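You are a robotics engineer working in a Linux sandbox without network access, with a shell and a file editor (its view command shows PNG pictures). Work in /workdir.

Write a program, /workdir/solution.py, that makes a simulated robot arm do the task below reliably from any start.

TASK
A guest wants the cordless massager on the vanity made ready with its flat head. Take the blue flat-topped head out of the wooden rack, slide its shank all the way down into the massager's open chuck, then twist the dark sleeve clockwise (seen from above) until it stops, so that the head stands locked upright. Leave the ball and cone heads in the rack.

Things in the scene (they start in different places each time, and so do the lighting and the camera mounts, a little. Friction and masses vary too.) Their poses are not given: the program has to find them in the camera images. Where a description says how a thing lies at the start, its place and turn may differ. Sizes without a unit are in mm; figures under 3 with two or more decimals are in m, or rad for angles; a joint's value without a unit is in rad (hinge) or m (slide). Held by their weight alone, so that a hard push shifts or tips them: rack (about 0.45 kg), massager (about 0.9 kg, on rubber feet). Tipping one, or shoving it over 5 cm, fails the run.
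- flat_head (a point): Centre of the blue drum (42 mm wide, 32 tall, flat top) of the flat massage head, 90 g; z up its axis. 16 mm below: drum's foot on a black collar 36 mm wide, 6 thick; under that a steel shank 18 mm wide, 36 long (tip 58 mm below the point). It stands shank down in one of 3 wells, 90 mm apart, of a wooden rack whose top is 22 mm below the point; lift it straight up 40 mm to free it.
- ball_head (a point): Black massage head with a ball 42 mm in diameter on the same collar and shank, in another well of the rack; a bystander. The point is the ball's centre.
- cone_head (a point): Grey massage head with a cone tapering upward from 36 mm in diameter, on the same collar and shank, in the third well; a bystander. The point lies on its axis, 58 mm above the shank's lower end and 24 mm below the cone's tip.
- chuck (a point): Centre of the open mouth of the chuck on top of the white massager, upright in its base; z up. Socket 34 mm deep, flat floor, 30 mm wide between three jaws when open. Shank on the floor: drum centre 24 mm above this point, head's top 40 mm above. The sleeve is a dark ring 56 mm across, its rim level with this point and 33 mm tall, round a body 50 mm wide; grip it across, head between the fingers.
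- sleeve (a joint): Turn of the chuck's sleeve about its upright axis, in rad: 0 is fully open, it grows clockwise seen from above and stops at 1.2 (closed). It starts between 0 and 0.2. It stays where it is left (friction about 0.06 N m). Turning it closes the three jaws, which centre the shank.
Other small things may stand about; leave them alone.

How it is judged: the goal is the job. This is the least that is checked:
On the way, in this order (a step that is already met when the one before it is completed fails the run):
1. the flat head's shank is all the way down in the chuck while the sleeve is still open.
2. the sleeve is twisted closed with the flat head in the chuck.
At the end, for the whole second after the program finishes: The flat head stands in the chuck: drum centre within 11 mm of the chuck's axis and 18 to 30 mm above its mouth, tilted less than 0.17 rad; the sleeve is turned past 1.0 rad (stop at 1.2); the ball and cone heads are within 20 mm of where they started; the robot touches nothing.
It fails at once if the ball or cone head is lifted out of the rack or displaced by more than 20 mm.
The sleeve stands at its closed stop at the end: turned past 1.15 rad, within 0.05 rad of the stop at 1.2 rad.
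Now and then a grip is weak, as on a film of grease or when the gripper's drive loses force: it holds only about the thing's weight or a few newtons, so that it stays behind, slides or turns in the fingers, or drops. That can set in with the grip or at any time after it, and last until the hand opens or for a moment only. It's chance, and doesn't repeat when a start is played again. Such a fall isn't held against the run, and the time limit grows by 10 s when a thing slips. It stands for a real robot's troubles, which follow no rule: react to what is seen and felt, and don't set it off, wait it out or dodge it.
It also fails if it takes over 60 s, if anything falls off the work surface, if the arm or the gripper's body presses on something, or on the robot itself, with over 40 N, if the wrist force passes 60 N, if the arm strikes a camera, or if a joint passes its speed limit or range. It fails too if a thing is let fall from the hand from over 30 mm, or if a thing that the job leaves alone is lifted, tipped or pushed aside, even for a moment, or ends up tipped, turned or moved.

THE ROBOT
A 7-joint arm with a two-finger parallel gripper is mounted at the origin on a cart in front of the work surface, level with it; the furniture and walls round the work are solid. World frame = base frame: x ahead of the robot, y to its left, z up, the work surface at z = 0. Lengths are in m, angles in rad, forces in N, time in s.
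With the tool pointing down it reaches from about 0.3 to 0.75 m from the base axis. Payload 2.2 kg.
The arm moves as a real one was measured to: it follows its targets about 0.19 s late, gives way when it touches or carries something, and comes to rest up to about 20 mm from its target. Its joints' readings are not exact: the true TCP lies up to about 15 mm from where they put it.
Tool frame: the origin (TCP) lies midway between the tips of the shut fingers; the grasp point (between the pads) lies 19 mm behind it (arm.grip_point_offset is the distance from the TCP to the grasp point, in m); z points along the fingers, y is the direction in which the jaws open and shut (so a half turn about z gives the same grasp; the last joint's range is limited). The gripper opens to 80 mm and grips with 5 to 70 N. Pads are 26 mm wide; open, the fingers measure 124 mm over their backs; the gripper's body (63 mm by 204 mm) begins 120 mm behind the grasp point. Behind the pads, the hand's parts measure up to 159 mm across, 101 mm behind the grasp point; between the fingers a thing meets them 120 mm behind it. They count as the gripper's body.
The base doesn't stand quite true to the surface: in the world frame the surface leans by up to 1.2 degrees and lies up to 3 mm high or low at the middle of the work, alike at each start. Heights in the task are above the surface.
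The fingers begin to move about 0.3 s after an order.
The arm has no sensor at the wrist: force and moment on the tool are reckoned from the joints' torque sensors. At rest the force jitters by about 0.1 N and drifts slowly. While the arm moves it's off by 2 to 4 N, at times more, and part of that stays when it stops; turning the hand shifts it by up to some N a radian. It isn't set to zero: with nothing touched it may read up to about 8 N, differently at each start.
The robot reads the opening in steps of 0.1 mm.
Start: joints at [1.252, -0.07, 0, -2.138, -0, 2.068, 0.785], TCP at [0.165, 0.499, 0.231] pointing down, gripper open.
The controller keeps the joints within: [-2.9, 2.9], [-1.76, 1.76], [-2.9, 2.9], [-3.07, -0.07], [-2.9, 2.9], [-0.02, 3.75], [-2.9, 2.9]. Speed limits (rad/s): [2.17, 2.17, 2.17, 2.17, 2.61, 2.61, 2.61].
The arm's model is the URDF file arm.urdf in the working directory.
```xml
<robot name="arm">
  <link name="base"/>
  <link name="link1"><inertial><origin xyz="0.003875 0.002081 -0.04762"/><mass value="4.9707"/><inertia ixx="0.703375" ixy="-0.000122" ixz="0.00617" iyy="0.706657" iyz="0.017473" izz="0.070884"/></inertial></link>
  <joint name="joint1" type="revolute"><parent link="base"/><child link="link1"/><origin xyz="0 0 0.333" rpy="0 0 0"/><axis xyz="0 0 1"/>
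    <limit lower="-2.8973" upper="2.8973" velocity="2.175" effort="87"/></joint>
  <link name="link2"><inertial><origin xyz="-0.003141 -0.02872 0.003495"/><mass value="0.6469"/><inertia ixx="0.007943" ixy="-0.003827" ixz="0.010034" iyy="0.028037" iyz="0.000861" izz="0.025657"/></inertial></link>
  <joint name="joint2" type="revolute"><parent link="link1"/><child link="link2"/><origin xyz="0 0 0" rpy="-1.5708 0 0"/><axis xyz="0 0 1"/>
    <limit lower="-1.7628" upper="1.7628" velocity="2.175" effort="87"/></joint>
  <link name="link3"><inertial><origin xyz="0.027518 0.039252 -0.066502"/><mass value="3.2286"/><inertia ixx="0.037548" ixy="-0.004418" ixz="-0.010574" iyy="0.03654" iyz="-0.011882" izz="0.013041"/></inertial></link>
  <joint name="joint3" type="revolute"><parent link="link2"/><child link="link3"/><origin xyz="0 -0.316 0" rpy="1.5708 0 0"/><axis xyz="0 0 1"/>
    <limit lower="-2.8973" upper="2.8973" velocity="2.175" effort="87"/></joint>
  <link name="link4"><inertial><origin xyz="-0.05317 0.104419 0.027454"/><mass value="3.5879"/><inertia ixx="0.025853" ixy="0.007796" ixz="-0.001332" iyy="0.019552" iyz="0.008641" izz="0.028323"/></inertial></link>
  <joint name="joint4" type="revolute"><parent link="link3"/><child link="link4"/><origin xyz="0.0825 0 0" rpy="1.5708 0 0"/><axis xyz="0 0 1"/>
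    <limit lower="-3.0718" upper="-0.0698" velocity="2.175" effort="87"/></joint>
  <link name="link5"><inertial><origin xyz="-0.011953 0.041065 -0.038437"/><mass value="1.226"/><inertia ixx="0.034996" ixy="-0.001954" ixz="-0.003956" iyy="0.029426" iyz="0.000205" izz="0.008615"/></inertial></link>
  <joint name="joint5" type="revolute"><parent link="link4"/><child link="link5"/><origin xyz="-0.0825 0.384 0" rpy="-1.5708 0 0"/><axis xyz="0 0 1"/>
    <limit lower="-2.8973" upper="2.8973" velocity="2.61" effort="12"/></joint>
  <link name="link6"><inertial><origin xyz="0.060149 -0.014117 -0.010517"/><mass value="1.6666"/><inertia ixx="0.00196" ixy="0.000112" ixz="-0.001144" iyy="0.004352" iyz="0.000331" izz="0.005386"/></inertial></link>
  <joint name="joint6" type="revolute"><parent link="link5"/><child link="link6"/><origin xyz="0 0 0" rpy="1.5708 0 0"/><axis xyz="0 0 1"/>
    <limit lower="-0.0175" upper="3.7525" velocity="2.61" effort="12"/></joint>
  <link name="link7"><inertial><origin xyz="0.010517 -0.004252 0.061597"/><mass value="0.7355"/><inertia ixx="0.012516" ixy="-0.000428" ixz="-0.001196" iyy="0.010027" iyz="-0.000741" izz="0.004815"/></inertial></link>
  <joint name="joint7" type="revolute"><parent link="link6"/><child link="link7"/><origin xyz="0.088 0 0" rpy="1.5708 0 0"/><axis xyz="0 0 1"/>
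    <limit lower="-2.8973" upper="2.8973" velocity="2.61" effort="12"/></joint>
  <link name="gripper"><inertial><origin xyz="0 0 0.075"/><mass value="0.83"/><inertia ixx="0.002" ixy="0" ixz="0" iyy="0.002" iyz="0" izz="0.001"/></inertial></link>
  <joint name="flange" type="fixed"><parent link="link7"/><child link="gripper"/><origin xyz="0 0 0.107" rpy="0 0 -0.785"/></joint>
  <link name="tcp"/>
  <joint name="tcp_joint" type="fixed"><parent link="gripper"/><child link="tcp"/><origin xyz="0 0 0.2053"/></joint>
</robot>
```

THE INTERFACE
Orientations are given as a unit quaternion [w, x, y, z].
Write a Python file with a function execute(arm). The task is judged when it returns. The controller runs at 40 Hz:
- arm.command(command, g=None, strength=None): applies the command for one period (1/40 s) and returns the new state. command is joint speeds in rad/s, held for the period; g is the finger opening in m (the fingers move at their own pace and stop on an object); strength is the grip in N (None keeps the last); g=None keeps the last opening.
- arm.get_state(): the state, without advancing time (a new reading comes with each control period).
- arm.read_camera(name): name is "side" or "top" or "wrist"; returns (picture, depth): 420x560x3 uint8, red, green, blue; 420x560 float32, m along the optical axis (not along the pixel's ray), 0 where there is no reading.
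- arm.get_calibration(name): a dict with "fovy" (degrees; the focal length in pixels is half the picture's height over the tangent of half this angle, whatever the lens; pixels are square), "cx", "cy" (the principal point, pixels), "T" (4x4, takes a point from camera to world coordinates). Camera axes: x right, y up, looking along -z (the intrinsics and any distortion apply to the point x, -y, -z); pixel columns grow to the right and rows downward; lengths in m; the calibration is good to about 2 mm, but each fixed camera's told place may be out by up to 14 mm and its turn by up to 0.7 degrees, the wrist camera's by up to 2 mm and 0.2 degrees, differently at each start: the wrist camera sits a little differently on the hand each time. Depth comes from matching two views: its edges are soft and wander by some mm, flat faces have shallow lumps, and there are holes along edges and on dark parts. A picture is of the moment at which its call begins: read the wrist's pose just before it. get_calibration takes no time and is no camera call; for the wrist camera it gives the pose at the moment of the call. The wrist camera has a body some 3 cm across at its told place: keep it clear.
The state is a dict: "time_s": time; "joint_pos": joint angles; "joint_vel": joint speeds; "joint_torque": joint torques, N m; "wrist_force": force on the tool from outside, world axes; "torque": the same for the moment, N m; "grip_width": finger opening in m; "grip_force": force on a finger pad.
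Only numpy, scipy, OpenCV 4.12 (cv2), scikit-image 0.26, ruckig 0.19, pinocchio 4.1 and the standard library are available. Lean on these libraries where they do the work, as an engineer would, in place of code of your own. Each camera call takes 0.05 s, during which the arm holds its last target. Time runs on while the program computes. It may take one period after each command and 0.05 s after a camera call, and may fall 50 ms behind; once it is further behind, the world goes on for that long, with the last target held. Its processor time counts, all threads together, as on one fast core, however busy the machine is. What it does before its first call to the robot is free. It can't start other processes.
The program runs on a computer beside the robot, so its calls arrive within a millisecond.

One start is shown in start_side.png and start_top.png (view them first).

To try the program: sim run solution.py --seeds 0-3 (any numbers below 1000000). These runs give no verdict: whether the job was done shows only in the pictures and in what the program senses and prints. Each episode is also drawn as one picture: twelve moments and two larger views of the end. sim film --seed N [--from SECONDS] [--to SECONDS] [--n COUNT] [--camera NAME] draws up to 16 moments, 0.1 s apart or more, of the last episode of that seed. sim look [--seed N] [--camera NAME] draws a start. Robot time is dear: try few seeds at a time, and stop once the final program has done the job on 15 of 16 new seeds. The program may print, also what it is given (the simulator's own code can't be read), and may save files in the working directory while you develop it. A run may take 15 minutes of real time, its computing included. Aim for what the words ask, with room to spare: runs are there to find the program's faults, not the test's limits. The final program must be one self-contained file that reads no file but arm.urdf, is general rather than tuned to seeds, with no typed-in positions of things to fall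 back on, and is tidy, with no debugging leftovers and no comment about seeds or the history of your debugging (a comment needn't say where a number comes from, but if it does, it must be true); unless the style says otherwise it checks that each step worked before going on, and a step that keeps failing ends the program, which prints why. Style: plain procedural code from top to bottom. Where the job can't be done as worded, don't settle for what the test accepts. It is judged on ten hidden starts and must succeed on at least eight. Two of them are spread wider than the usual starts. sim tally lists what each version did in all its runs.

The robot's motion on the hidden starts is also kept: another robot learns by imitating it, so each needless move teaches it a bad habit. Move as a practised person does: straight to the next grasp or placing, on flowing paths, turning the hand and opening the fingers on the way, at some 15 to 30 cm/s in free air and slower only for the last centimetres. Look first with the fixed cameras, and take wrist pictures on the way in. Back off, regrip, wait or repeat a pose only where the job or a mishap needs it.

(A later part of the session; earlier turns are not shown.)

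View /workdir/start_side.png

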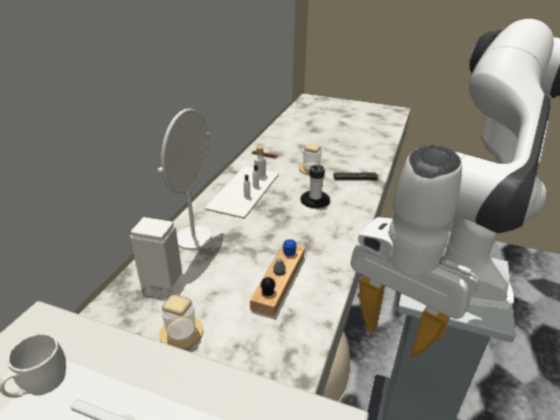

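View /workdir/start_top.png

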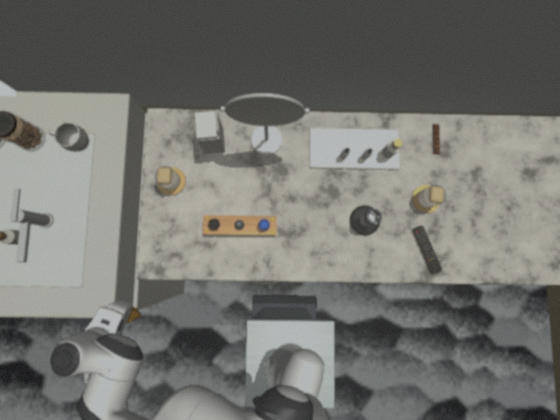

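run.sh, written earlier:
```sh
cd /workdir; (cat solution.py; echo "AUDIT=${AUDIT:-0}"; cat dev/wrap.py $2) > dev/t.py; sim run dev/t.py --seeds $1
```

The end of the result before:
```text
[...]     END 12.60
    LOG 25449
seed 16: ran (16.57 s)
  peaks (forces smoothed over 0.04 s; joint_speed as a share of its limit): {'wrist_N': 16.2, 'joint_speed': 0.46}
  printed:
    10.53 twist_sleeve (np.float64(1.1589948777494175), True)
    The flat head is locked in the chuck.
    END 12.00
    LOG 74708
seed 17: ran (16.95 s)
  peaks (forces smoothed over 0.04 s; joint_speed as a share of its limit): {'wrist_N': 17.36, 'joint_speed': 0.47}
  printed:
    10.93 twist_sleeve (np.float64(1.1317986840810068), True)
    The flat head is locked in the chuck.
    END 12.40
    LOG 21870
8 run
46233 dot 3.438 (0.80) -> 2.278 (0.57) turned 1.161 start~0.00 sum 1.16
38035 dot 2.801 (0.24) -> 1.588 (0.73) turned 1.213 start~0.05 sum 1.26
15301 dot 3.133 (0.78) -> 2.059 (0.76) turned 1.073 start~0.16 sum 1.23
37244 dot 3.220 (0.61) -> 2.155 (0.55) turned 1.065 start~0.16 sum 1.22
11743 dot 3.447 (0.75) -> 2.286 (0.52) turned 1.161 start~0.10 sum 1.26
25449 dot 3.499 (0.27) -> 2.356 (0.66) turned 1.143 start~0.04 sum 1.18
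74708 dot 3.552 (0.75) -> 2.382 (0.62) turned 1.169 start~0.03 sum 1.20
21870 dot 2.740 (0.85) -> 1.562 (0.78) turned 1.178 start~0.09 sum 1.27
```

```bash
cd /workdir; grep -B9 -A6 "not in the" dev/o.txt; sed -i 's/110:-110:-1,110:-110:-1\],0,-1)@R\[:,:2\].T\*.0003/160:-160:-1,160:-160:-1],0,-1)@R[:,:2].T*.0002/; s/sample(V,V\[.brightness.\],g))/np.sqrt(sample(V,V["brightness"],g)*255))/' dev/audit.py;  python3 -W ignore dev/audit.py $(awk '/LOG/{print $2}' dev/o.txt) >/dev/null; python3 dev/tw.py 46233 | tail -8; python3 dev/show.py 46233 10.3 10.9 2
```

View /workdir/dev/a.png

```text
    END 11.78
    LOG 46233
seed 11: ran (16.27 s)
  peaks (forces smoothed over 0.04 s; joint_speed as a share of its limit): {'wrist_N': 16.76, 'joint_speed': 0.47}
  printed:
    0.05 spot_head [0.4077 0.2102 0.0582]
    0.05 spot_chuck [ 0.5502 -0.0701  0.1256]
    0.05 choose_pose (([0.4079, 0.21  , 0.0442]), ([[ 0.8888,  0.4582,  0.0093],       [ 0.4583, -0.8887, -0.0125],       [ 0.0025,  0.0154, -0.9999]]))
    1.50 measure_head None
    The head is not in the chuck; looking for it.
    2.02 spot_head [0.4306 0.208  0.0699]
    2.02 measure_head (([0.4337, 0.2085, 0.0656]), ([-0.0419,  0.0353,  0.9985]))
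    2.23 spot_head [0.4415 0.2114 0.0673]
    2.23 measure_head (([0.4336, 0.2089, 0.0656]), ([-0.0337,  0.0144,  0.9993]))
    2.23 choose_pose (([0.4341, 0.2087, 0.0516]), ([[ 0.9005,  0.4335,  0.0337],       [ 0.4341, -0.9007, -0.0144],       [ 0.0241,  0.0276, -0.9993]]))
    3.95 grip True
--
    END 11.32
    LOG 11743
seed 15: ran (16.9 s)
  peaks (forces smoothed over 0.04 s; joint_speed as a share of its limit): {'wrist_N': 16.87, 'joint_speed': 0.47}
  printed:
    0.05 spot_head [0.5713 0.1977 0.0702]
    0.05 spot_chuck [ 0.6044 -0.1348  0.1428]
    0.05 choose_pose (([0.5715, 0.1976, 0.0562]), ([[ 0.945 ,  0.327 ,  0.0108],       [ 0.3271, -0.945 , -0.0068],       [ 0.008 ,  0.01  , -0.9999]]))
    1.95 measure_head None
    The head is not in the chuck; looking for it.
    2.48 spot_head [0.5944 0.1889 0.0723]
    2.48 measure_head (([0.5844, 0.1872, 0.0707]), ([-0.0301,  0.021 ,  0.9993]))
    2.67 spot_head [0.5944 0.1891 0.0718]
    2.67 measure_head (([0.5845, 0.1871, 0.0707]), ([-0.0339,  0.0302,  0.999 ]))
    2.67 choose_pose (([0.585 , 0.1867, 0.0568]), ([[ 0.952 ,  0.3043,  0.0339],       [ 0.3053, -0.9518, -0.0302],       [ 0.0231,  0.0391, -0.999 ]]))
    4.40 grip True
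10.15 turn 1.113 lag -0.5 est -0.01 tz -0.75 v 0.30 [-1.3  2.8 18.7] 53.5
10.18 turn 1.120 lag -0.5 est -0.01 tz -0.76 v 0.30 [-1.3  2.8 18.7] 53.5
10.20 turn 1.128 lag -0.5 est -0.01 tz -0.80 v 0.30 [-1.3  3.  18.7] 53.5
10.22 turn 1.135 lag -0.5 est -0.01 tz -0.80 v 0.30 [-1.2  3.  18.7] 53.5
10.25 turn 1.143 lag -0.4 est -0.00 tz -0.67 v 0.27 [-1.   2.9 18.7] 53.5
10.28 turn 1.149 lag 1.1 est 0.20 tz -0.57 v 0.22 [-0.1  3.2 18.4] 53.5
10.30 turn 1.154 lag 3.0 est 0.31 tz -0.54 v 0.22 [ 0.9  3.5 17.7] 53.5
10.32 turn 1.160 lag 4.8 est 0.33 tz -0.53 v 0.23 [ 1.7  3.7 17.5] 53.5
10.30   -0.5    0.3   -1.5    0.7    2.7  229.3 |    0.5   -0.3    1.5 |    0.9    3.5   17.7 | -0.54 0.02 v7 0.22 w 53.5 F 40.0
10.35    0.0   -0.0    0.0   -0.0   -0.0   -6.0 |   -0.0    0.0   -0.0 |    1.9    3.9   17.1 | -0.53 0.06 v7 0.24 w 53.5 F 40.0
10.40    0.0   -0.0    0.0    0.0   -0.0  -18.7 |   -0.0    0.0   -0.0 |    2.2    4.4   17.1 | -0.53 0.03 v7 0.26 w 53.5 F 40.0
10.45    0.1    0.0    0.1   -0.1   -0.2  -22.2 |   -0.1   -0.0   -0.1 |    2.3    3.9   13.8 | -0.58 -1.13 v7 -0.02 w 53.5 F 40.0
10.50    0.2   -0.0    0.3   -0.2   -0.6  -20.5 |   -0.2    0.0   -0.3 |    2.6    3.6    9.0 | -0.69 -1.19 v7 -0.03 w 53.5 F 40.0
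10.55    0.2   -0.0    0.4   -0.3   -0.8  -19.5 |   -0.2    0.0   -0.4 |    2.6    3.5    6.3 | -0.74 -1.24 v7 -0.01 w 53.5 F 40.0
10.60    0.3   -0.1    0.5   -0.4   -0.9  -19.2 |   -0.3    0.1   -0.5 |    2.7    3.5    4.9 | -0.76 -1.30 v7 0.00 w 53.5 F 40.0
10.65    0.3   -0.1    0.5   -0.4   -0.9  -19.1 |   -0.3    0.1   -0.5 |    2.9    3.5    3.9 | -0.79 -1.29 v7 0.00 w 54.5 F 13.9
10.70    0.3   -0.1    0.5   -0.4   -0.9  -19.1 |   -0.3    0.1   -0.5 |    2.7    4.4    1.7 | -0.93 -1.26 v7 0.00 w 57.8 F 0.0
10.75    0.3   -0.0    0.5   -0.4   -0.9  -19.0 |   -0.3    0.0   -0.5 |    2.9    4.2    2.2 | -0.93 -1.28 v7 -0.00 w 62.1 F 0.0
10.80    0.4    0.1    0.5   -0.4   -0.9  -18.8 |   -0.4   -0.1   -0.5 |    3.1    4.2    2.0 | -0.94 -1.28 v7 -0.00 w 66.9 F 0.0
10.85    3.2   -2.5  -99.4   -0.4   -0.9  -18.7 |   -0.4   -0.2   -0.5 |    2.9    4.1    2.2 | -0.91 -1.26 v7 -0.00 w 71.8 F 0.0
10.90    3.2   -2.4  -99.4   -0.4   -1.0  -18.5 |   -0.4   -0.3   -0.5 |    2.9    4.0    2.3 | -0.88 -1.23 v7 -0.00 w 75.7 F 0.0
```

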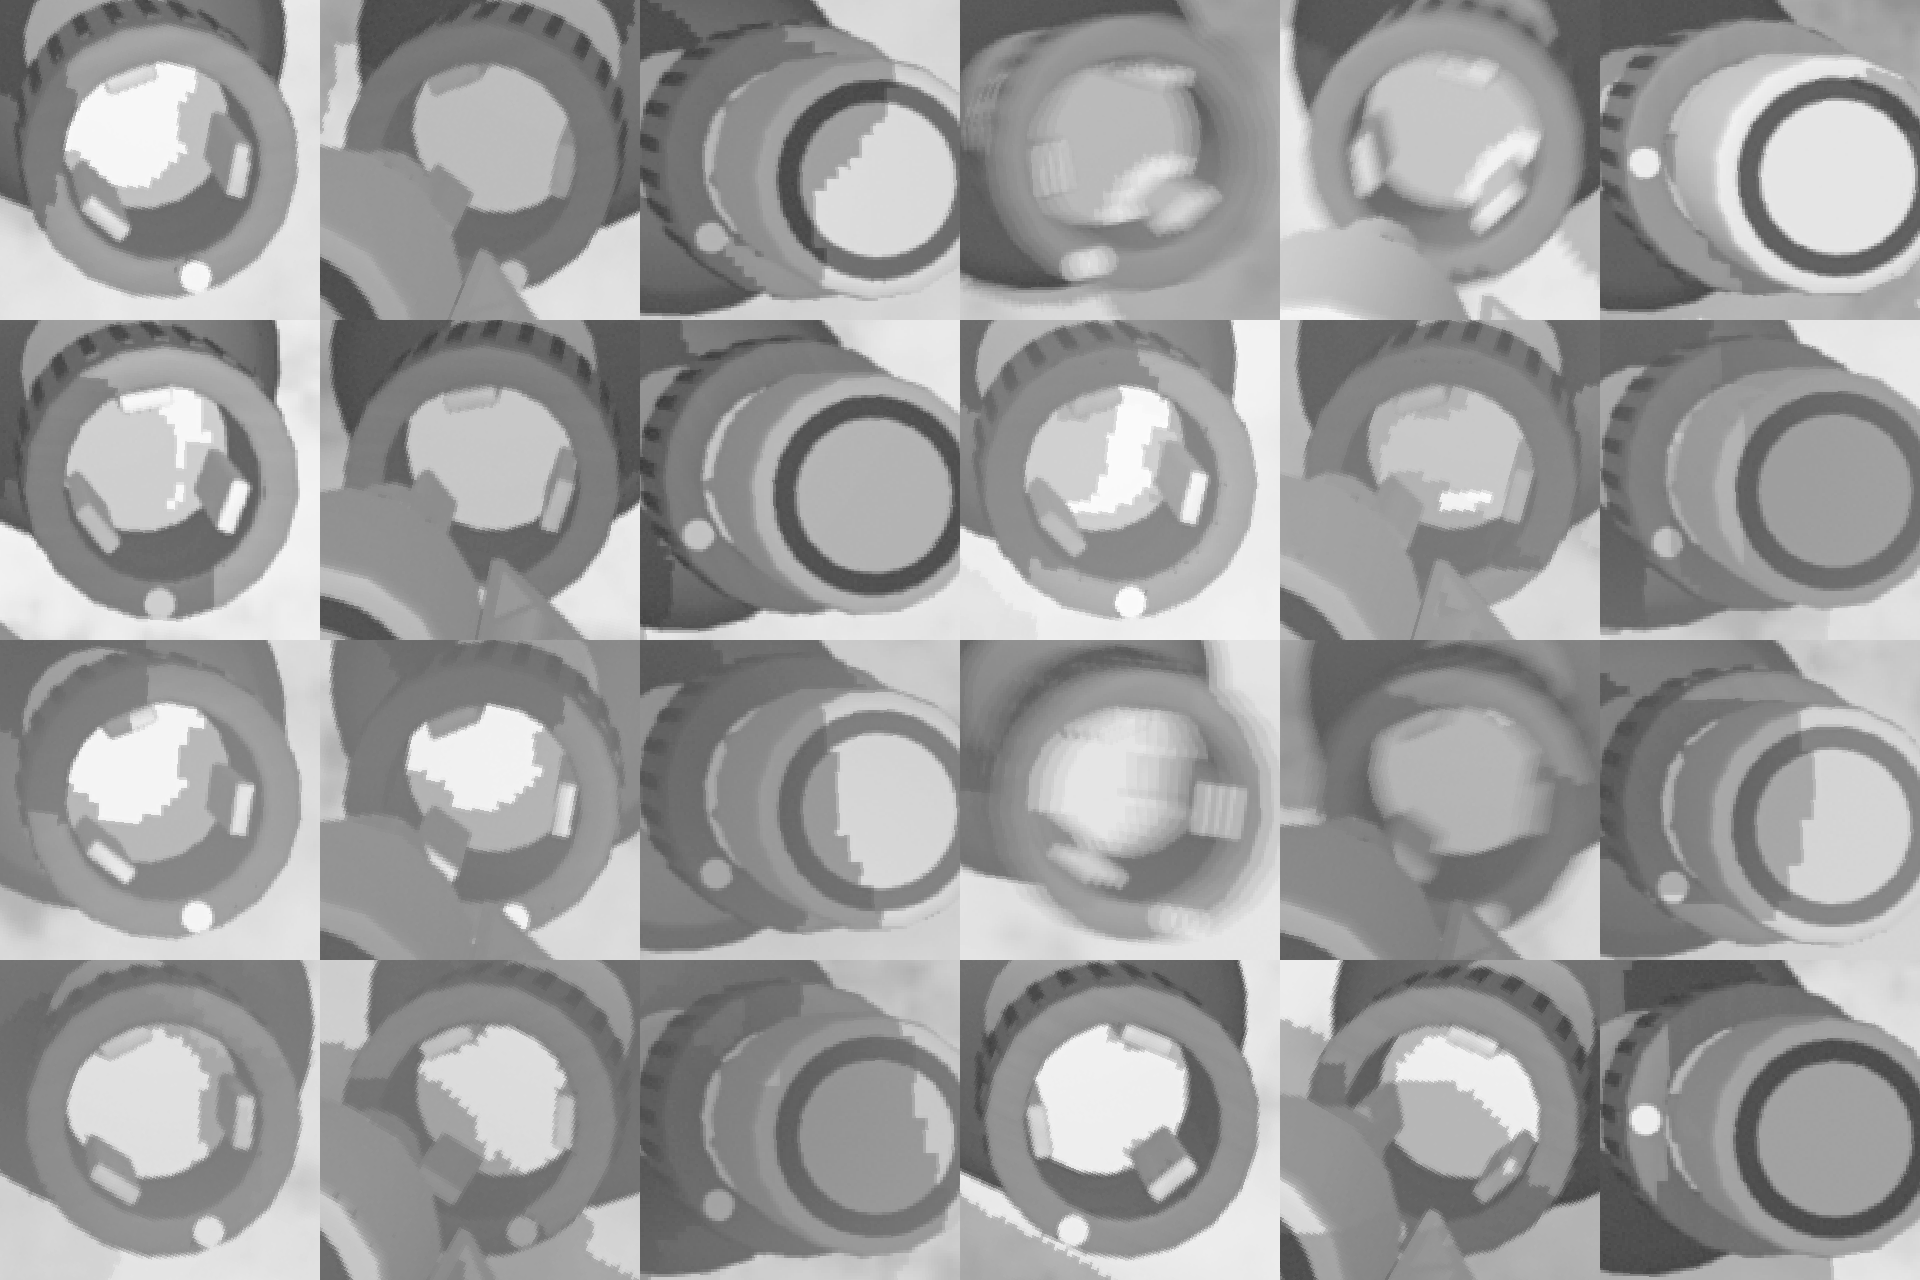

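```bash
cd /workdir; grep -A32 -E "seed (11|15): ran" dev/o.txt | grep measure_chuck; PYTHONPATH=dev python3 - <<'E'
from ed import *
between("def reach_standing","def travel",'''def reach_standing(arm, motion, scene):
    """Come down round the standing head, correcting the aim from wrist pictures on the way."""
    rotation = choose_pose(motion, scene, grasp_poses(scene["drum"], scene["normal"]))[1]
    aim(motion, scene["drum"] + 0.085 * scene["normal"], rotation)
    close_in(arm, motion, 0.08)
    view = look(arm, "wrist")
    normal, drum = fit_surface(view)[0], spot_head(view)
    if drum is None or np.linalg.norm(drum - scene["drum"]) > 0.07:
        return False
    # The fixed camera's error is much the same for everything it saw.
    for name in ("chuck", "obstacles"):
        scene[name] = scene[name] + drum - scene["drum"]
    rotation = swing(rotation[:, 2], -normal) @ rotation
    aim(motion, drum + 0.085 * normal, rotation)
    shift(motion, -0.055 * normal, 0.15)
    for distance in (0.025, 0.008, 0.0):
        close_in(arm, motion, distance)
        head = measure_head(look(arm, "wrist"), drum, 0.03)
        if head is not None:
            scene.update(drum=head[0], axis=normal, normal=normal)
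            aim(motion, head[0] + 0.03 * normal, rotation)
            shift(motion, -(0.03 + HEAD_BITE) * normal, 0.09)
            return True
    return False


''')
rep('''stay where the hand is."""
    motion["goal"] = pack(*hand(arm))''','''stay where the hand will be once the servo reacts."""
    state = arm.get_state()
    motion["goal"] = pack(*forward(state["joint_pos"] + state["joint_vel"] * DEAD_TIME))''')
save()
E
cat > dev/h_drop.py <<'E'
_H={}
def HOOK(arm,g,st):
    s=arm.get_state(); t=s['time_s']
    if t<.3: _H.clear()
    if s['grip_force']>20 and 't' not in _H: _H['t']=t
    if 't' in _H and DELAY<t-_H['t']<DELAY+.35: return .052,st
    return g,st
E
cat > dev/h_sl.py <<'E'
_H={}
def HOOK(arm,g,st):
    s=arm.get_state(); t=s['time_s']
    if t<.3: _H.clear()
    if s['grip_force']>20 and 't' not in _H: _H['t']=t
    if 't' in _H and t-_H['t']<.4: return .048,st
    if s['grip_force']>20 and s['grip_width']>.05 and 'u' not in _H: _H['u']=t
    if 'u' in _H and g>0: _H['done']=1
    if 'u' in _H and t-_H['u']>.5+(_H['u']*7%.8) and 'done' not in _H: return g,5
    return g,st
E
(cat dev/h_drop.py; echo DELAY=0.9) > dev/h1.py
F="measure_(head|chuck)|choose|is_seated True|spot_chuck|lower_head|grip True|printed"
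AUDIT=1 bash dev/run.sh 11,15 dev/h_sl.py > dev/o.txt; grep -vE "$F" dev/o.txt; python3 -W ignore dev/audit.py $(awk '/LOG/{print $2}' dev/o.txt); bash dev/run.sh 20-23 dev/h1.py > dev/o2.txt; grep -vE "$F" dev/o2.txt
```

```text
    5.53 measure_chuck [ 0.5719 -0.0775  0.1507]
    5.88 measure_chuck [ 0.5719 -0.08    0.1495]
    7.05 measure_chuck [ 0.5724 -0.079   0.1492]
    7.72 measure_chuck [ 0.5729 -0.078   0.1492]
    12.07 measure_chuck [ 0.5724 -0.0785  0.1495]
    6.05 measure_chuck [ 0.6101 -0.1485  0.1538]
    6.40 measure_chuck [ 0.6106 -0.1506  0.153 ]
    7.58 measure_chuck [ 0.6102 -0.1496  0.1527]
    8.25 measure_chuck [ 0.6096 -0.1501  0.1529]
    12.60 measure_chuck [ 0.6106 -0.1536  0.1532]
seed 11: ran (23.45 s)
  peaks (forces smoothed over 0.04 s; joint_speed as a share of its limit): {'wrist_N': 24.99, 'joint_speed': 0.72}
    0.05 spot_head [0.4077 0.2102 0.0582]
    1.50 spot_head [0.4348 0.208  0.0709]
    4.65 lift_head False
    The head is not in the chuck; looking for it.
    5.60 spot_head [0.4415 0.2105 0.0684]
    5.80 spot_head [0.4417 0.2098 0.068 ]
    8.43 lift_head True
    10.93 insert_head True
    14.93 twist_sleeve (np.float64(0.6258747368104391), np.False_)
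    The sleeve's stop wasn't felt.
    18.35 twist_sleeve (np.float64(0.3770565164327696), True)
    The flat head is locked in the chuck.
    END 19.82
    LOG 38035
seed 15: ran (18.0 s)
  peaks (forces smoothed over 0.04 s; joint_speed as a share of its limit): {'wrist_N': 17.82, 'joint_speed': 0.47}
    0.05 spot_head [0.5713 0.1977 0.0702]
    1.95 spot_head [0.5862 0.1856 0.0757]
    4.97 lift_head False
    The head is not in the chuck; looking for it.
    5.92 spot_head [0.5928 0.1877 0.0723]
    6.12 spot_head [0.5934 0.1881 0.0715]
    7.20 lift_head True
    9.82 is_seated False
    11.47 is_seated False
    13.05 is_seated False
    14.62 is_seated False
    Stopped: the shank doesn't go down into the chuck
    END 14.62
    LOG 25449
seed 11 drawn, picture: /workdir/pics/film_28_11.png
seed 15 drawn, picture: /workdir/pics/film_28_15.png
2 run
38035 dot 2.871 (0.21) -> 1.562 (0.70) turned 1.309 start~-0.07 sum 1.24
seed 20: ran (24.35 s, 0.05 s of it while the program computed)
  peaks (forces smoothed over 0.04 s; joint_speed as a share of its limit): {'wrist_N': 12.68, 'joint_speed': 0.72}
    0.05 spot_head [0.5151 0.1195 0.076 ]
    1.98 spot_head [0.5297 0.1257 0.0759]
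    3.95 lift_head True
    5.30 insert_head False
    The head is not in the chuck; looking for it.
    6.22 spot_head [ 0.4284 -0.1167  0.0359]
    6.22 measure_fallen (([ 0.425 , -0.1192,  0.0289]), ([-0.4156, -0.909 ,  0.032 ]))
    6.42 spot_head [ 0.4284 -0.1167  0.0357]
    6.42 measure_fallen (([ 0.4263, -0.1181,  0.0289]), ([-0.3862, -0.922 ,  0.0279]))
    10.88 lift_head True
    13.53 is_seated False
    15.12 insert_head True
    21.57 twist_sleeve (np.float64(1.1687333117674203), True)
    The flat head is locked in the chuck.
    END 23.05
    LOG 74801
seed 21: ran (23.88 s, 0.06 s of it while the program computed)
  peaks (forces smoothed over 0.04 s; joint_speed as a share of its limit): {'wrist_N': 13.44, 'joint_speed': 0.73}
    0.05 spot_head [0.4406 0.2398 0.0682]
    1.50 spot_head [0.4433 0.2347 0.067 ]
    3.48 lift_head True
    4.80 insert_head False
    The head is not in the chuck; looking for it.
    5.70 spot_head [0.6333 0.0443 0.0338]
    5.70 measure_fallen (([0.6346, 0.0456, 0.0281]), ([ 0.8671, -0.4968,  0.0378]))
    5.90 spot_head [0.6333 0.0439 0.0339]
    5.90 measure_fallen (([0.6351, 0.0454, 0.028 ]), ([ 0.8643, -0.5018,  0.0337]))
    9.81 lift_head True
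    12.43 is_seated False
    13.48 is_seated False
    15.08 insert_head True
    21.13 twist_sleeve (np.float64(1.106046832059334), True)
    The flat head is locked in the chuck.
    END 22.58
    LOG 42435
seed 22: ran (25.03 s, 0.11 s of it while the program computed)
  peaks (forces smoothed over 0.04 s; joint_speed as a share of its limit): {'wrist_N': 11.68, 'joint_speed': 0.72}
    0.05 spot_head [0.4036 0.2788 0.0575]
    1.32 spot_head [0.4172 0.293  0.0648]
    3.30 lift_head True
    4.58 insert_head False
    The head is not in the chuck; looking for it.
    5.40 spot_head [0.5505 0.0575 0.033 ]
    5.40 measure_fallen (([0.5511, 0.0557, 0.0299]), ([ 0.5485, -0.7813,  0.2979]))
    5.60 spot_head [0.5474 0.0617 0.0353]
    5.60 measure_fallen (([0.5504, 0.0556, 0.0302]), ([ 0.5487, -0.779 ,  0.3034]))
    9.98 lift_head True
    12.91 is_seated False
    14.13 is_seated False
    15.73 insert_head True
    22.21 twist_sleeve (np.float64(1.2052091948695343), True)
    The flat head is locked in the chuck.
    END 23.68
    LOG 71224
seed 23: ran (25.72 s, 0.05 s of it while the program computed)
  peaks (forces smoothed over 0.04 s; joint_speed as a share of its limit): {'wrist_N': 13.48, 'joint_speed': 0.72}
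    0.05 spot_head [0.5891 0.2031 0.0612]
    2.00 spot_head [0.5961 0.206  0.0759]
    3.98 lift_head True
    5.33 insert_head False
    The head is not in the chuck; looking for it.
    6.25 spot_head [ 0.7357 -0.023   0.0424]
    6.25 measure_fallen (([ 0.7306, -0.0283,  0.0363]), ([-0.436 , -0.85  ,  0.2955]))
    6.45 spot_head [ 0.7356 -0.0226  0.042 ]
    6.45 measure_fallen (([ 0.731 , -0.0286,  0.0359]), ([-0.4238, -0.8572,  0.2926]))
    11.30 lift_head True
    14.38 is_seated False
    15.47 is_seated False
    17.10 insert_head True
    22.90 twist_sleeve (np.float64(1.084773428168903), True)
    The flat head is locked in the chuck.
    END 24.38
    LOG 87926
seed 20 drawn, picture: /workdir/pics/film_32_20.png
seed 21 drawn, picture: /workdir/pics/film_32_21.png
seed 22 drawn, picture: /workdir/pics/film_32_22.png
seed 23 drawn, picture: /workdir/pics/film_32_23.png
4 run
Traceback (most recent call last):
  File "/workdir/dev/audit.py", line 17, in <module>
    sc=np.minimum(f(s,-13,-4)-f(s,-24,-15),f(s,4,13)-f(s,15,24)); dot=a[np.nanargmax(sc)]
                                                                        ~~~~~~~~~~~~^^^^
ValueError: All-NaN slice encountered
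```

```bash
cd /workdir; grep -A45 "seed 15: ran" dev/o.txt | cut -c1-200| tail -38;  grep -A18 "seed 11: ran" dev/o.txt | cut -c1-200| tail -12; grep -A50 "seed 22: ran" dev/o2.txt | tail -36; python3 dev/show.py 25449 8.6 10 2;  python3 dev/show.py 71224 11.8 14.2 2
```

View /workdir/pics/film_32_22.png

View /workdir/pics/film_28_15.png

```text
    3.52 grip True
    3.52 choose_pose (([ 0.6167, -0.1457,  0.2421]), ([[ 0.9726, -0.23  ,  0.0331],       [-0.2296, -0.9732, -0.0143],       [ 0.0355,  0.0063, -0.9993]]))
    4.97 lift_head False
    The head is not in the chuck; looking for it.
    5.92 spot_head [0.5928 0.1877 0.0723]
    5.92 measure_head (([0.5833, 0.187 , 0.0705]), ([-0.0438,  0.0034,  0.999 ]))
    6.12 spot_head [0.5934 0.1881 0.0715]
    6.12 measure_head (([0.5831, 0.1873, 0.0702]), ([-0.0301,  0.0091,  0.9995]))
    6.12 choose_pose (([0.5835, 0.1872, 0.0562]), ([[ 0.9517,  0.3056,  0.0301],       [ 0.306 , -0.952 , -0.0091],       [ 0.0259,  0.0179, -0.9995]]))
    6.83 grip True
    6.83 choose_pose (([ 0.6129, -0.1449,  0.2344]), ([[ 0.9731, -0.23  ,  0.0116],       [-0.2299, -0.9732, -0.0092],       [ 0.0134,  0.0063, -0.9999]]))
    7.20 lift_head True
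    8.50 measure_head (([ 0.6096, -0.0696,  0.242 ]), ([-0.0364,  0.0215,  0.9991]))
    8.50 measure_chuck [ 0.6102 -0.1498  0.1535]
    8.82 measure_head (([ 0.6116, -0.1401,  0.2446]), ([-0.0402,  0.0281,  0.9988]))
    8.82 measure_chuck [ 0.6102 -0.1508  0.1529]
    9.78 lower_head None
    9.82 measure_head (([ 0.6099, -0.1503,  0.1777]), ([-0.0495,  0.0348,  0.9982]))
    9.82 measure_chuck [ 0.6103 -0.1505  0.1468]
    9.82 is_seated False
    10.43 measure_head (([ 0.6092, -0.1482,  0.2156]), ([-0.0598,  0.0352,  0.9976]))
    10.43 measure_chuck [ 0.6092 -0.1508  0.1529]
    11.43 lower_head None
    11.47 measure_head (([ 0.6083, -0.1499,  0.1774]), ([-0.0082,  0.0303,  0.9995]))
    11.47 measure_chuck [ 0.6103 -0.1505  0.1467]
    11.47 is_seated False
    12.03 measure_head (([ 0.6088, -0.1502,  0.2149]), ([-0.0469,  0.0335,  0.9983]))
    12.03 measure_chuck [ 0.6092 -0.1503  0.1528]
    13.00 lower_head None
    13.05 measure_head (([ 0.6089, -0.1496,  0.1775]), ([-0.0405,  0.0337,  0.9986]))
    13.05 measure_chuck [ 0.6109 -0.15    0.1462]
    13.05 is_seated False
    13.60 measure_head (([ 0.6095, -0.1485,  0.2148]), ([-0.0497,  0.0377,  0.9981]))
    13.60 measure_chuck [ 0.6097 -0.1503  0.153 ]
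    14.57 lower_head None
    14.62 measure_head (([ 0.6098, -0.1488,  0.1775]), ([-0.0425,  0.0334,  0.9985]))
    14.62 measure_chuck [ 0.6109 -0.1505  0.1463]
    14.62 is_seated False
    1.93 measure_head None
    2.08 measure_head (([0.4335, 0.2095, 0.0653]), ([-0.0335,  0.0062,  0.9994]))
    3.20 grip True
    3.20 choose_pose (([ 0.5744, -0.0713,  0.2318]), ([[ 0.9918, -0.1232,  0.0347],       [-0.1229, -0.9924, -0.0109],       [ 0.0358,  0.0065, -0.9993]]))
    4.65 lift_head False
    The head is not in the chuck; looking for it.
    5.60 spot_head [0.4415 0.2105 0.0684]
    5.60 measure_head (([0.4366, 0.2011, 0.0678]), ([ 0.0758, -0.1979,  0.9773]))
    5.80 spot_head [0.4417 0.2098 0.068 ]
    5.80 measure_head (([0.4374, 0.2001, 0.0678]), ([ 0.0863, -0.213 ,  0.9732]))
    5.80 choose_pose (([0.4362, 0.2031, 0.0541]), ([[ 0.3562,  0.9304, -0.0863],       [ 0.9189, -0.3321,  0.213 ],       [ 0.1695, -0.1552, -0.9732]]))
    8.05 grip True
    5.40 measure_head None
    5.40 measure_fallen (([0.5511, 0.0557, 0.0299]), ([ 0.5485, -0.7813,  0.2979]))
    5.60 spot_head [0.5474 0.0617 0.0353]
    5.60 measure_head None
    5.60 measure_fallen (([0.5504, 0.0556, 0.0302]), ([ 0.5487, -0.779 ,  0.3034]))
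    5.66 choose_pose (([0.5507, 0.0557, 0.0292]), ([[ 0.2379, -0.9437,  0.2297],       [-0.9713, -0.2319,  0.053 ],       [ 0.0033, -0.2357, -0.9718]]))
    8.93 grip True
    8.93 choose_pose (([0.5769, 0.0024, 0.249 ]), ([[ 0.1879,  0.2668,  0.9453],       [ 0.0672, -0.9636,  0.2586],       [ 0.9799,  0.015 , -0.199 ]]))
    9.98 lift_head True
    11.56 measure_head (([0.5469, 0.0209, 0.2421]), ([ 0.6111, -0.1672,  0.7737]))
    11.56 measure_chuck [ 0.5736 -0.0178  0.1494]
    12.43 measure_head (([0.572 , 0.0106, 0.2197]), ([ 0.1124, -0.0339,  0.9931]))
    12.43 measure_chuck None
    12.86 lower_head None
    12.91 measure_head (([ 0.5882, -0.0329,  0.2036]), ([-0.0694,  0.0812,  0.9943]))
    12.91 measure_chuck None
    12.91 is_seated False
    13.46 measure_head (([ 0.586 , -0.024 ,  0.2314]), ([-0.0121,  0.0636,  0.9979]))
    13.46 measure_chuck None
    14.08 lower_head None
    14.13 measure_head (([ 0.5827, -0.0177,  0.2021]), ([0.0464, 0.0897, 0.9949]))
    14.13 measure_chuck None
    14.13 is_seated False
    14.56 measure_head (([ 0.578 , -0.0188,  0.2208]), ([-0.0045,  0.0459,  0.9989]))
    14.56 measure_chuck None
    15.68 lower_head None
    15.73 measure_head (([ 0.5739, -0.0161,  0.1717]), ([0.0112, 0.0086, 0.9999]))
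    15.73 measure_chuck [ 0.5672 -0.0144  0.1441]
    15.73 is_seated True
    15.73 insert_head True
    16.38 measure_head (([ 0.5705, -0.0123,  0.1691]), ([-0.0274,  0.0282,  0.9992]))
    16.38 measure_chuck [ 0.5667 -0.0144  0.1439]
    16.38 is_seated True
    16.38 choose_pose (([ 0.567 , -0.015 ,  0.1159]), ([[ 0.9996, -0.0266,  0.0108],       [-0.0264, -0.9994, -0.0225],       [ 0.0114,  0.0222, -0.9997]]))
    19.91 grip True
    22.21 twist_sleeve (np.float64(1.2052091948695343), True)
 8.60    5.6   38.7   12.2    8.1   15.3   57.6 |    0.0    0.6    0.4 |    1.3   -1.3    1.7 | -0.18 0.08 v7 -0.00 w 39.3 F 40.0
 8.65    6.5   28.1   12.8    7.7   14.3   41.0 |   -0.4   -0.2    0.5 |    2.0   -2.7    2.1 | -0.21 0.14 v7 -0.00 w 39.3 F 40.0
 8.70    5.7   18.8   11.7    7.4   14.3   26.2 |   -0.1   -0.5    0.6 |   -0.4   -2.2    0.4 | -0.17 0.16 v7 -0.00 w 39.3 F 40.0
 8.75    4.3   11.1    9.5    6.9   12.6   13.6 |    0.3   -0.4    0.3 |   -0.1   -2.5    0.8 | -0.22 0.02 v7 -0.00 w 39.3 F 40.0
 8.85    0.3    3.2   65.4    5.7    2.8   -2.7 |   -0.3    1.2   -0.3 |    0.4   -2.7    1.0 | -0.23 -0.23 v7 0.00 w 39.3 F 40.0
 8.90   -0.7    0.9   63.0    4.2   -0.5   -6.0 |   -0.4    2.0   -0.5 |    0.5   -2.4    0.7 | -0.22 -0.15 v7 -0.00 w 39.3 F 40.0
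 8.95   -1.4    0.1   60.2    3.5   -2.1   -7.1 |   -0.2    2.3   -0.7 |    0.4   -2.4    2.7 | -0.29 -0.38 v7 0.00 w 39.3 F 40.0
 9.00   -1.6    0.2   55.8    3.3   -2.8   -6.8 |    0.0    1.9   -1.0 |    0.9   -2.3    3.1 | -0.38 -0.42 v7 0.00 w 39.3 F 40.0
 9.05   -1.7    0.3   50.0    3.2   -2.5   -6.3 |    0.4    1.5   -1.1 |    0.1   -2.2    2.6 | -0.32 -0.42 v7 0.00 w 39.3 F 40.0
 9.10   -1.8    0.2   44.0    2.8   -1.8   -5.7 |    0.6    1.2   -0.9 |    0.4   -2.5    1.6 | -0.37 -0.44 v7 -0.00 w 39.3 F 40.0
 9.15   -1.8    0.1   38.4    2.6   -1.2   -5.2 |    0.7    1.0   -0.5 |    0.8   -2.7    1.2 | -0.41 -0.50 v7 -0.00 w 39.3 F 40.0
 9.20   -1.7    0.1   33.9    2.8   -0.8   -5.1 |    0.7    0.8    0.0 |    0.9   -2.9    1.6 | -0.44 -0.63 v7 -0.00 w 39.3 F 40.0
 9.25   -1.5    0.1   30.4    3.0   -0.5   -4.9 |    0.6    0.7    0.6 |    0.8   -2.7    2.1 | -0.41 -0.62 v7 -0.00 w 39.3 F 40.0
 9.30   -1.2    0.1   27.3    3.1   -0.3   -4.8 |    0.4    0.7    0.9 |    0.6   -2.9    1.7 | -0.43 -0.70 v7 -0.00 w 39.3 F 40.0
 9.35   -0.9    0.0   24.5    3.2   -0.2   -4.7 |    0.2    0.6    1.0 |    0.6   -2.6    1.3 | -0.37 -0.57 v7 0.00 w 39.3 F 40.0
 9.40   -0.6    0.0   21.8    3.2   -0.3   -4.6 |    0.0    0.6    0.9 |    0.1   -2.8    1.6 | -0.38 -0.60 v7 0.00 w 39.3 F 40.0
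 9.45   -0.4   -0.0   19.2    3.3   -0.4   -4.5 |   -0.1    0.6    0.7 |    0.0   -2.8    2.1 | -0.38 -0.63 v7 -0.00 w 39.3 F 40.0
 9.50   -0.2   -0.0   16.8    3.3   -0.6   -4.4 |   -0.2    0.5    0.5 |    0.5   -2.8    2.0 | -0.41 -0.64 v7 -0.00 w 39.3 F 40.0
 9.55   -0.1   -0.0   14.3    3.3   -0.8   -4.3 |   -0.3    0.4    0.2 |    0.8   -2.6    1.7 | -0.38 -0.60 v7 -0.00 w 39.3 F 40.0
 9.60   -0.0    0.0   11.8    3.3   -1.0   -4.2 |   -0.3    0.3   -0.1 |    0.5   -2.3    1.4 | -0.34 -0.60 v7 0.00 w 39.3 F 40.0
 9.65   -0.0    0.1    9.3    3.4   -1.2   -4.0 |   -0.2    0.1   -0.3 |   -0.0   -2.3    1.3 | -0.32 -0.57 v7 -0.00 w 39.3 F 40.0
 9.70    0.0    0.2    6.6    3.5   -1.2   -3.9 |   -0.2   -0.0   -0.4 |   -0.1   -2.5    0.8 | -0.34 -0.57 v7 0.00 w 39.3 F 40.0
 9.75    0.0    0.2    3.9    3.6   -1.3   -3.7 |   -0.1   -0.1   -0.4 |   -0.4   -2.6    1.1 | -0.33 -0.63 v7 -0.00 w 39.3 F 40.0
 9.85    3.1   -2.2  -51.9    1.9   -4.6   -0.1 |    0.1    0.0   -2.4 |   -0.7   -2.6    2.2 | -0.29 -0.63 v7 -0.00 w 39.3 F 40.0
 9.90    3.1   -2.1  -51.9    1.9   -4.6   -0.1 |    0.1    0.0   -2.3 |   -0.8   -2.5    1.6 | -0.30 -0.60 v7 0.00 w 39.3 F 40.0
 9.95    3.1   -2.2  -51.7    1.8   -5.0   -0.1 |   -0.0    0.1   -1.5 |   -0.8   -2.5    0.2 | -0.30 -0.46 v7 0.00 w 39.3 F 40.0
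10.00    3.4   -2.2  -50.5    1.5   -6.1   -0.0 |   -0.4    0.2   -0.2 |   -0.4   -2.5   -0.3 | -0.30 -0.43 v7 -0.00 w 39.3 F 40.0
11.81  -31.3   41.0  -16.2 -160.9  569.7 -259.9 |   30.1  -20.9   25.3 |    1.6   -2.4   -4.1 | -0.58 -1.03 v7 -1.66 w 42.2 F 37.4
11.86  -32.5   44.6  -20.3 -133.9  564.8 -223.5 |   32.0  -27.7   28.4 |    0.6   -2.1   -4.7 | -0.43 -0.84 v7 -1.73 w 42.2 F 37.4
11.91  -33.7   48.4  -25.0 -103.7  558.5 -185.9 |   33.7  -34.8   31.8 |   -1.1   -1.9   -3.3 | -0.22 -0.71 v7 -1.77 w 42.2 F 37.4
11.96  -34.7   52.3  -29.6  -70.6  549.5 -148.5 |   34.9  -41.9   35.2 |   -1.7   -0.9   -3.5 | 0.04 -0.50 v7 -1.79 w 42.2 F 37.3
12.01  -35.1   56.0  -33.9  -34.9  536.2 -112.5 |   35.4  -48.5   38.0 |   -2.4   -1.7   -4.2 | -0.00 -0.56 v7 -1.81 w 42.2 F 37.3
12.06  -34.5   59.1  -37.0    2.3  516.6  -78.9 |   34.8  -54.1   39.9 |   -1.9   -1.9   -4.2 | -0.08 -0.66 v7 -1.82 w 42.2 F 37.3
12.11  -32.6   61.0  -38.6   39.5  488.5  -48.7 |   32.8  -58.0   40.3 |   -2.2   -1.4   -4.8 | 0.07 -0.58 v7 -1.83 w 42.2 F 37.3
12.16  -29.0   61.1  -38.0   73.9  450.1  -23.3 |   29.1  -59.6   38.9 |   -2.2    0.6   -6.3 | 0.34 -0.25 v7 -1.84 w 42.2 F 37.3
12.21  -23.7   58.7  -35.4  102.5  400.9   -2.3 |   23.8  -58.1   35.7 |   -1.8    1.0   -6.4 | 0.38 -0.20 v7 -1.84 w 42.2 F 37.3
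12.26  -17.1   53.5  -30.7  122.6  341.6   15.0 |   17.1  -53.4   30.8 |   -1.5    2.2   -6.5 | 0.49 -0.07 v7 -1.85 w 42.2 F 37.3
12.31   -9.6   45.1  -24.3  131.4  274.0   29.3 |    9.6  -45.1   24.3 |   -0.6    0.9   -6.3 | 0.25 -0.28 v7 -1.85 w 42.2 F 37.3
12.36   -2.0   33.4  -17.1  124.7  201.5   40.9 |    2.0  -33.4   17.1 |   -0.8    0.3   -6.8 | 0.22 -0.21 v7 -1.85 w 42.2 F 37.3
12.46    8.0    7.1   56.4   83.6   62.2   33.8 |  -10.3   -5.4    4.7 |    0.3   -2.5   -6.2 | -0.37 0.10 v7 -1.15 w 42.2 F 37.3
12.51   10.6   -3.5   58.9   60.8   27.8   36.9 |  -12.9    5.1    1.8 |   -0.0   -2.8   -4.9 | -0.42 -0.16 v7 -0.69 w 42.2 F 37.3
12.56   12.0  -10.3   59.8   45.4    7.1   40.2 |  -14.1   11.9   -1.1 |   -0.3   -2.2   -4.1 | -0.30 -0.35 v7 -0.57 w 42.2 F 37.3
12.61   13.4  -14.4   59.0   34.4  -10.9   43.4 |  -15.2   15.8   -4.6 |   -0.4   -2.2   -3.3 | -0.24 -0.38 v7 -0.65 w 42.2 F 37.3
12.66   14.5  -16.3   55.0   24.3  -23.0   46.2 |  -15.9   17.4   -6.4 |    0.5   -2.4   -3.0 | -0.34 -0.47 v7 -0.58 w 42.2 F 37.3
12.71   14.7  -16.5   48.4   16.4  -25.7   49.1 |  -15.7   17.5   -5.6 |    0.6   -1.4   -4.8 | -0.23 -0.39 v7 -0.46 w 42.2 F 37.3
12.76   14.5  -16.2   41.7   10.9  -25.2   50.9 |  -15.2   17.0   -4.0 |    0.2   -0.7   -5.5 | -0.12 -0.29 v7 -0.34 w 42.2 F 37.3
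12.81   14.2  -15.8   36.3    7.2  -24.2   50.9 |  -14.7   16.4   -2.3 |    0.6   -0.3   -5.3 | -0.14 -0.31 v7 -0.22 w 42.2 F 37.3
12.86   14.0  -15.2   32.4    6.0  -24.4   49.6 |  -14.5   15.7   -1.4 |   -1.8   -0.7    1.1 | -0.23 -0.30 v7 -0.15 w 42.2 F 38.2
12.96   13.5  -17.8  -28.1   27.7  -87.6   58.7 |    0.3   -0.6    0.0 |   -0.7   -0.6   -0.4 | -0.15 -0.17 v7 -0.06 w 42.2 F 37.8
13.01   13.9  -17.5  -27.7   29.4  -90.7   59.5 |   -0.3   -0.8    0.0 |   -1.4    0.1   -3.9 | 0.15 -0.26 v7 -0.04 w 42.2 F 37.5
13.06   14.7  -17.8  -25.9   29.9  -93.2   62.1 |   -1.7    0.4   -0.4 |   -0.7   -0.3   -7.4 | 0.02 0.27 v7 0.00 w 42.2 F 37.3
13.11   15.4  -18.5  -22.6   28.6  -93.5   67.8 |   -3.7    2.9   -1.2 |    0.2    0.4   -6.6 | 0.03 1.16 v7 0.07 w 42.2 F 37.3
13.16   15.1  -19.1  -19.3   25.3  -85.3   71.1 |   -5.1    5.8   -0.9 |   -0.1   -0.1   -6.7 | -0.03 1.19 v7 0.32 w 42.2 F 37.3
13.21   14.4  -19.1  -15.9   21.9  -72.0   69.7 |   -6.4    8.2   -0.5 |   -1.0   -0.8   -6.4 | 0.00 1.05 v7 0.46 w 42.2 F 37.3
13.26   13.7  -18.1  -11.9   18.2  -58.8   64.3 |   -7.6    9.8   -0.6 |   -0.8   -0.8   -6.0 | -0.02 0.96 v7 0.50 w 42.2 F 37.3
13.31   12.8  -16.0   -7.7   14.2  -45.9   57.2 |   -8.5   10.3   -1.0 |    0.3   -0.3   -5.6 | -0.09 0.93 v7 0.50 w 42.2 F 37.3
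13.36   11.5  -13.3   -3.6   10.1  -33.8   49.3 |   -9.1   10.0   -1.4 |    0.6    0.0   -4.9 | -0.09 0.82 v7 0.45 w 42.2 F 37.3
13.41   10.1  -10.5   -0.4    7.0  -23.8   42.3 |   -9.0    9.0   -1.8 |    0.5    0.4   -4.7 | -0.04 0.81 v7 0.33 w 42.2 F 37.3
13.51    9.3   -2.9   62.6   11.7  -14.4   22.0 |   -7.7    6.2   -2.2 |    0.8   -0.0   -5.2 | -0.11 0.73 v7 0.08 w 42.2 F 37.3
13.56    8.6   -2.1   62.2   12.2  -12.2   21.4 |   -7.0    5.3   -2.7 |    1.1    0.3   -3.9 | -0.01 0.23 v7 -0.00 w 42.2 F 37.3
13.61    7.8   -2.1   59.5   10.2   -9.5   18.7 |   -6.3    5.1   -3.2 |    0.2   -0.5   -3.1 | -0.07 -0.63 v7 -0.17 w 42.2 F 37.3
13.66    7.4   -2.2   55.0    5.9  -10.5   17.5 |   -6.1    4.9   -3.9 |    0.1   -0.1   -2.9 | -0.06 -0.45 v7 -0.37 w 42.2 F 37.3
13.71    7.2   -2.2   49.2    2.0  -12.0   18.4 |   -6.1    4.5   -3.9 |   -0.2    0.1   -3.9 | -0.00 -0.28 v7 -0.40 w 42.2 F 37.3
13.76    7.1   -2.0   43.0   -0.3  -12.2   20.1 |   -6.1    4.0   -3.2 |   -0.3    0.2   -4.8 | 0.02 -0.18 v7 -0.33 w 42.2 F 37.3
13.81    6.8   -1.6   37.4   -0.6  -11.1   21.4 |   -6.0    3.4   -1.8 |   -0.2    0.9   -5.3 | 0.10 -0.08 v7 -0.22 w 42.2 F 37.3
13.86    6.4   -1.3   32.5    0.1   -9.5   21.4 |   -5.7    2.9   -0.2 |   -0.7    1.2   -4.8 | 0.19 -0.08 v7 -0.14 w 42.2 F 37.3
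13.91    7.0   -0.9   31.3    3.5  -16.0   20.5 |   -6.4    2.3   -1.7 |   -0.8    0.7    0.1 | 0.13 -0.08 v7 -0.11 w 42.2 F 38.0
13.96    7.7   -0.8   31.2    6.3  -22.4   19.9 |   -7.0    2.2   -4.4 |   -2.0    0.9    0.6 | 0.31 -0.08 v7 -0.06 w 42.2 F 37.9
14.01    8.0   -0.9   31.2    8.4  -26.5   19.1 |   -7.4    2.1   -7.1 |   -2.5    1.0    1.1 | 0.41 -0.08 v7 -0.03 w 42.2 F 37.9
14.06    8.3   -0.9   31.1   10.0  -29.9   18.4 |   -7.8    2.0   -9.8 |   -3.0    1.1    1.9 | 0.49 -0.11 v7 -0.04 w 42.2 F 37.9
14.16    9.8   -1.3  -33.1  -34.9   63.9   36.9 |    0.8    0.0    2.6 |   -2.8    1.2    3.9 | 0.41 -0.17 v7 -0.10 w 41.7 F 38.2
```

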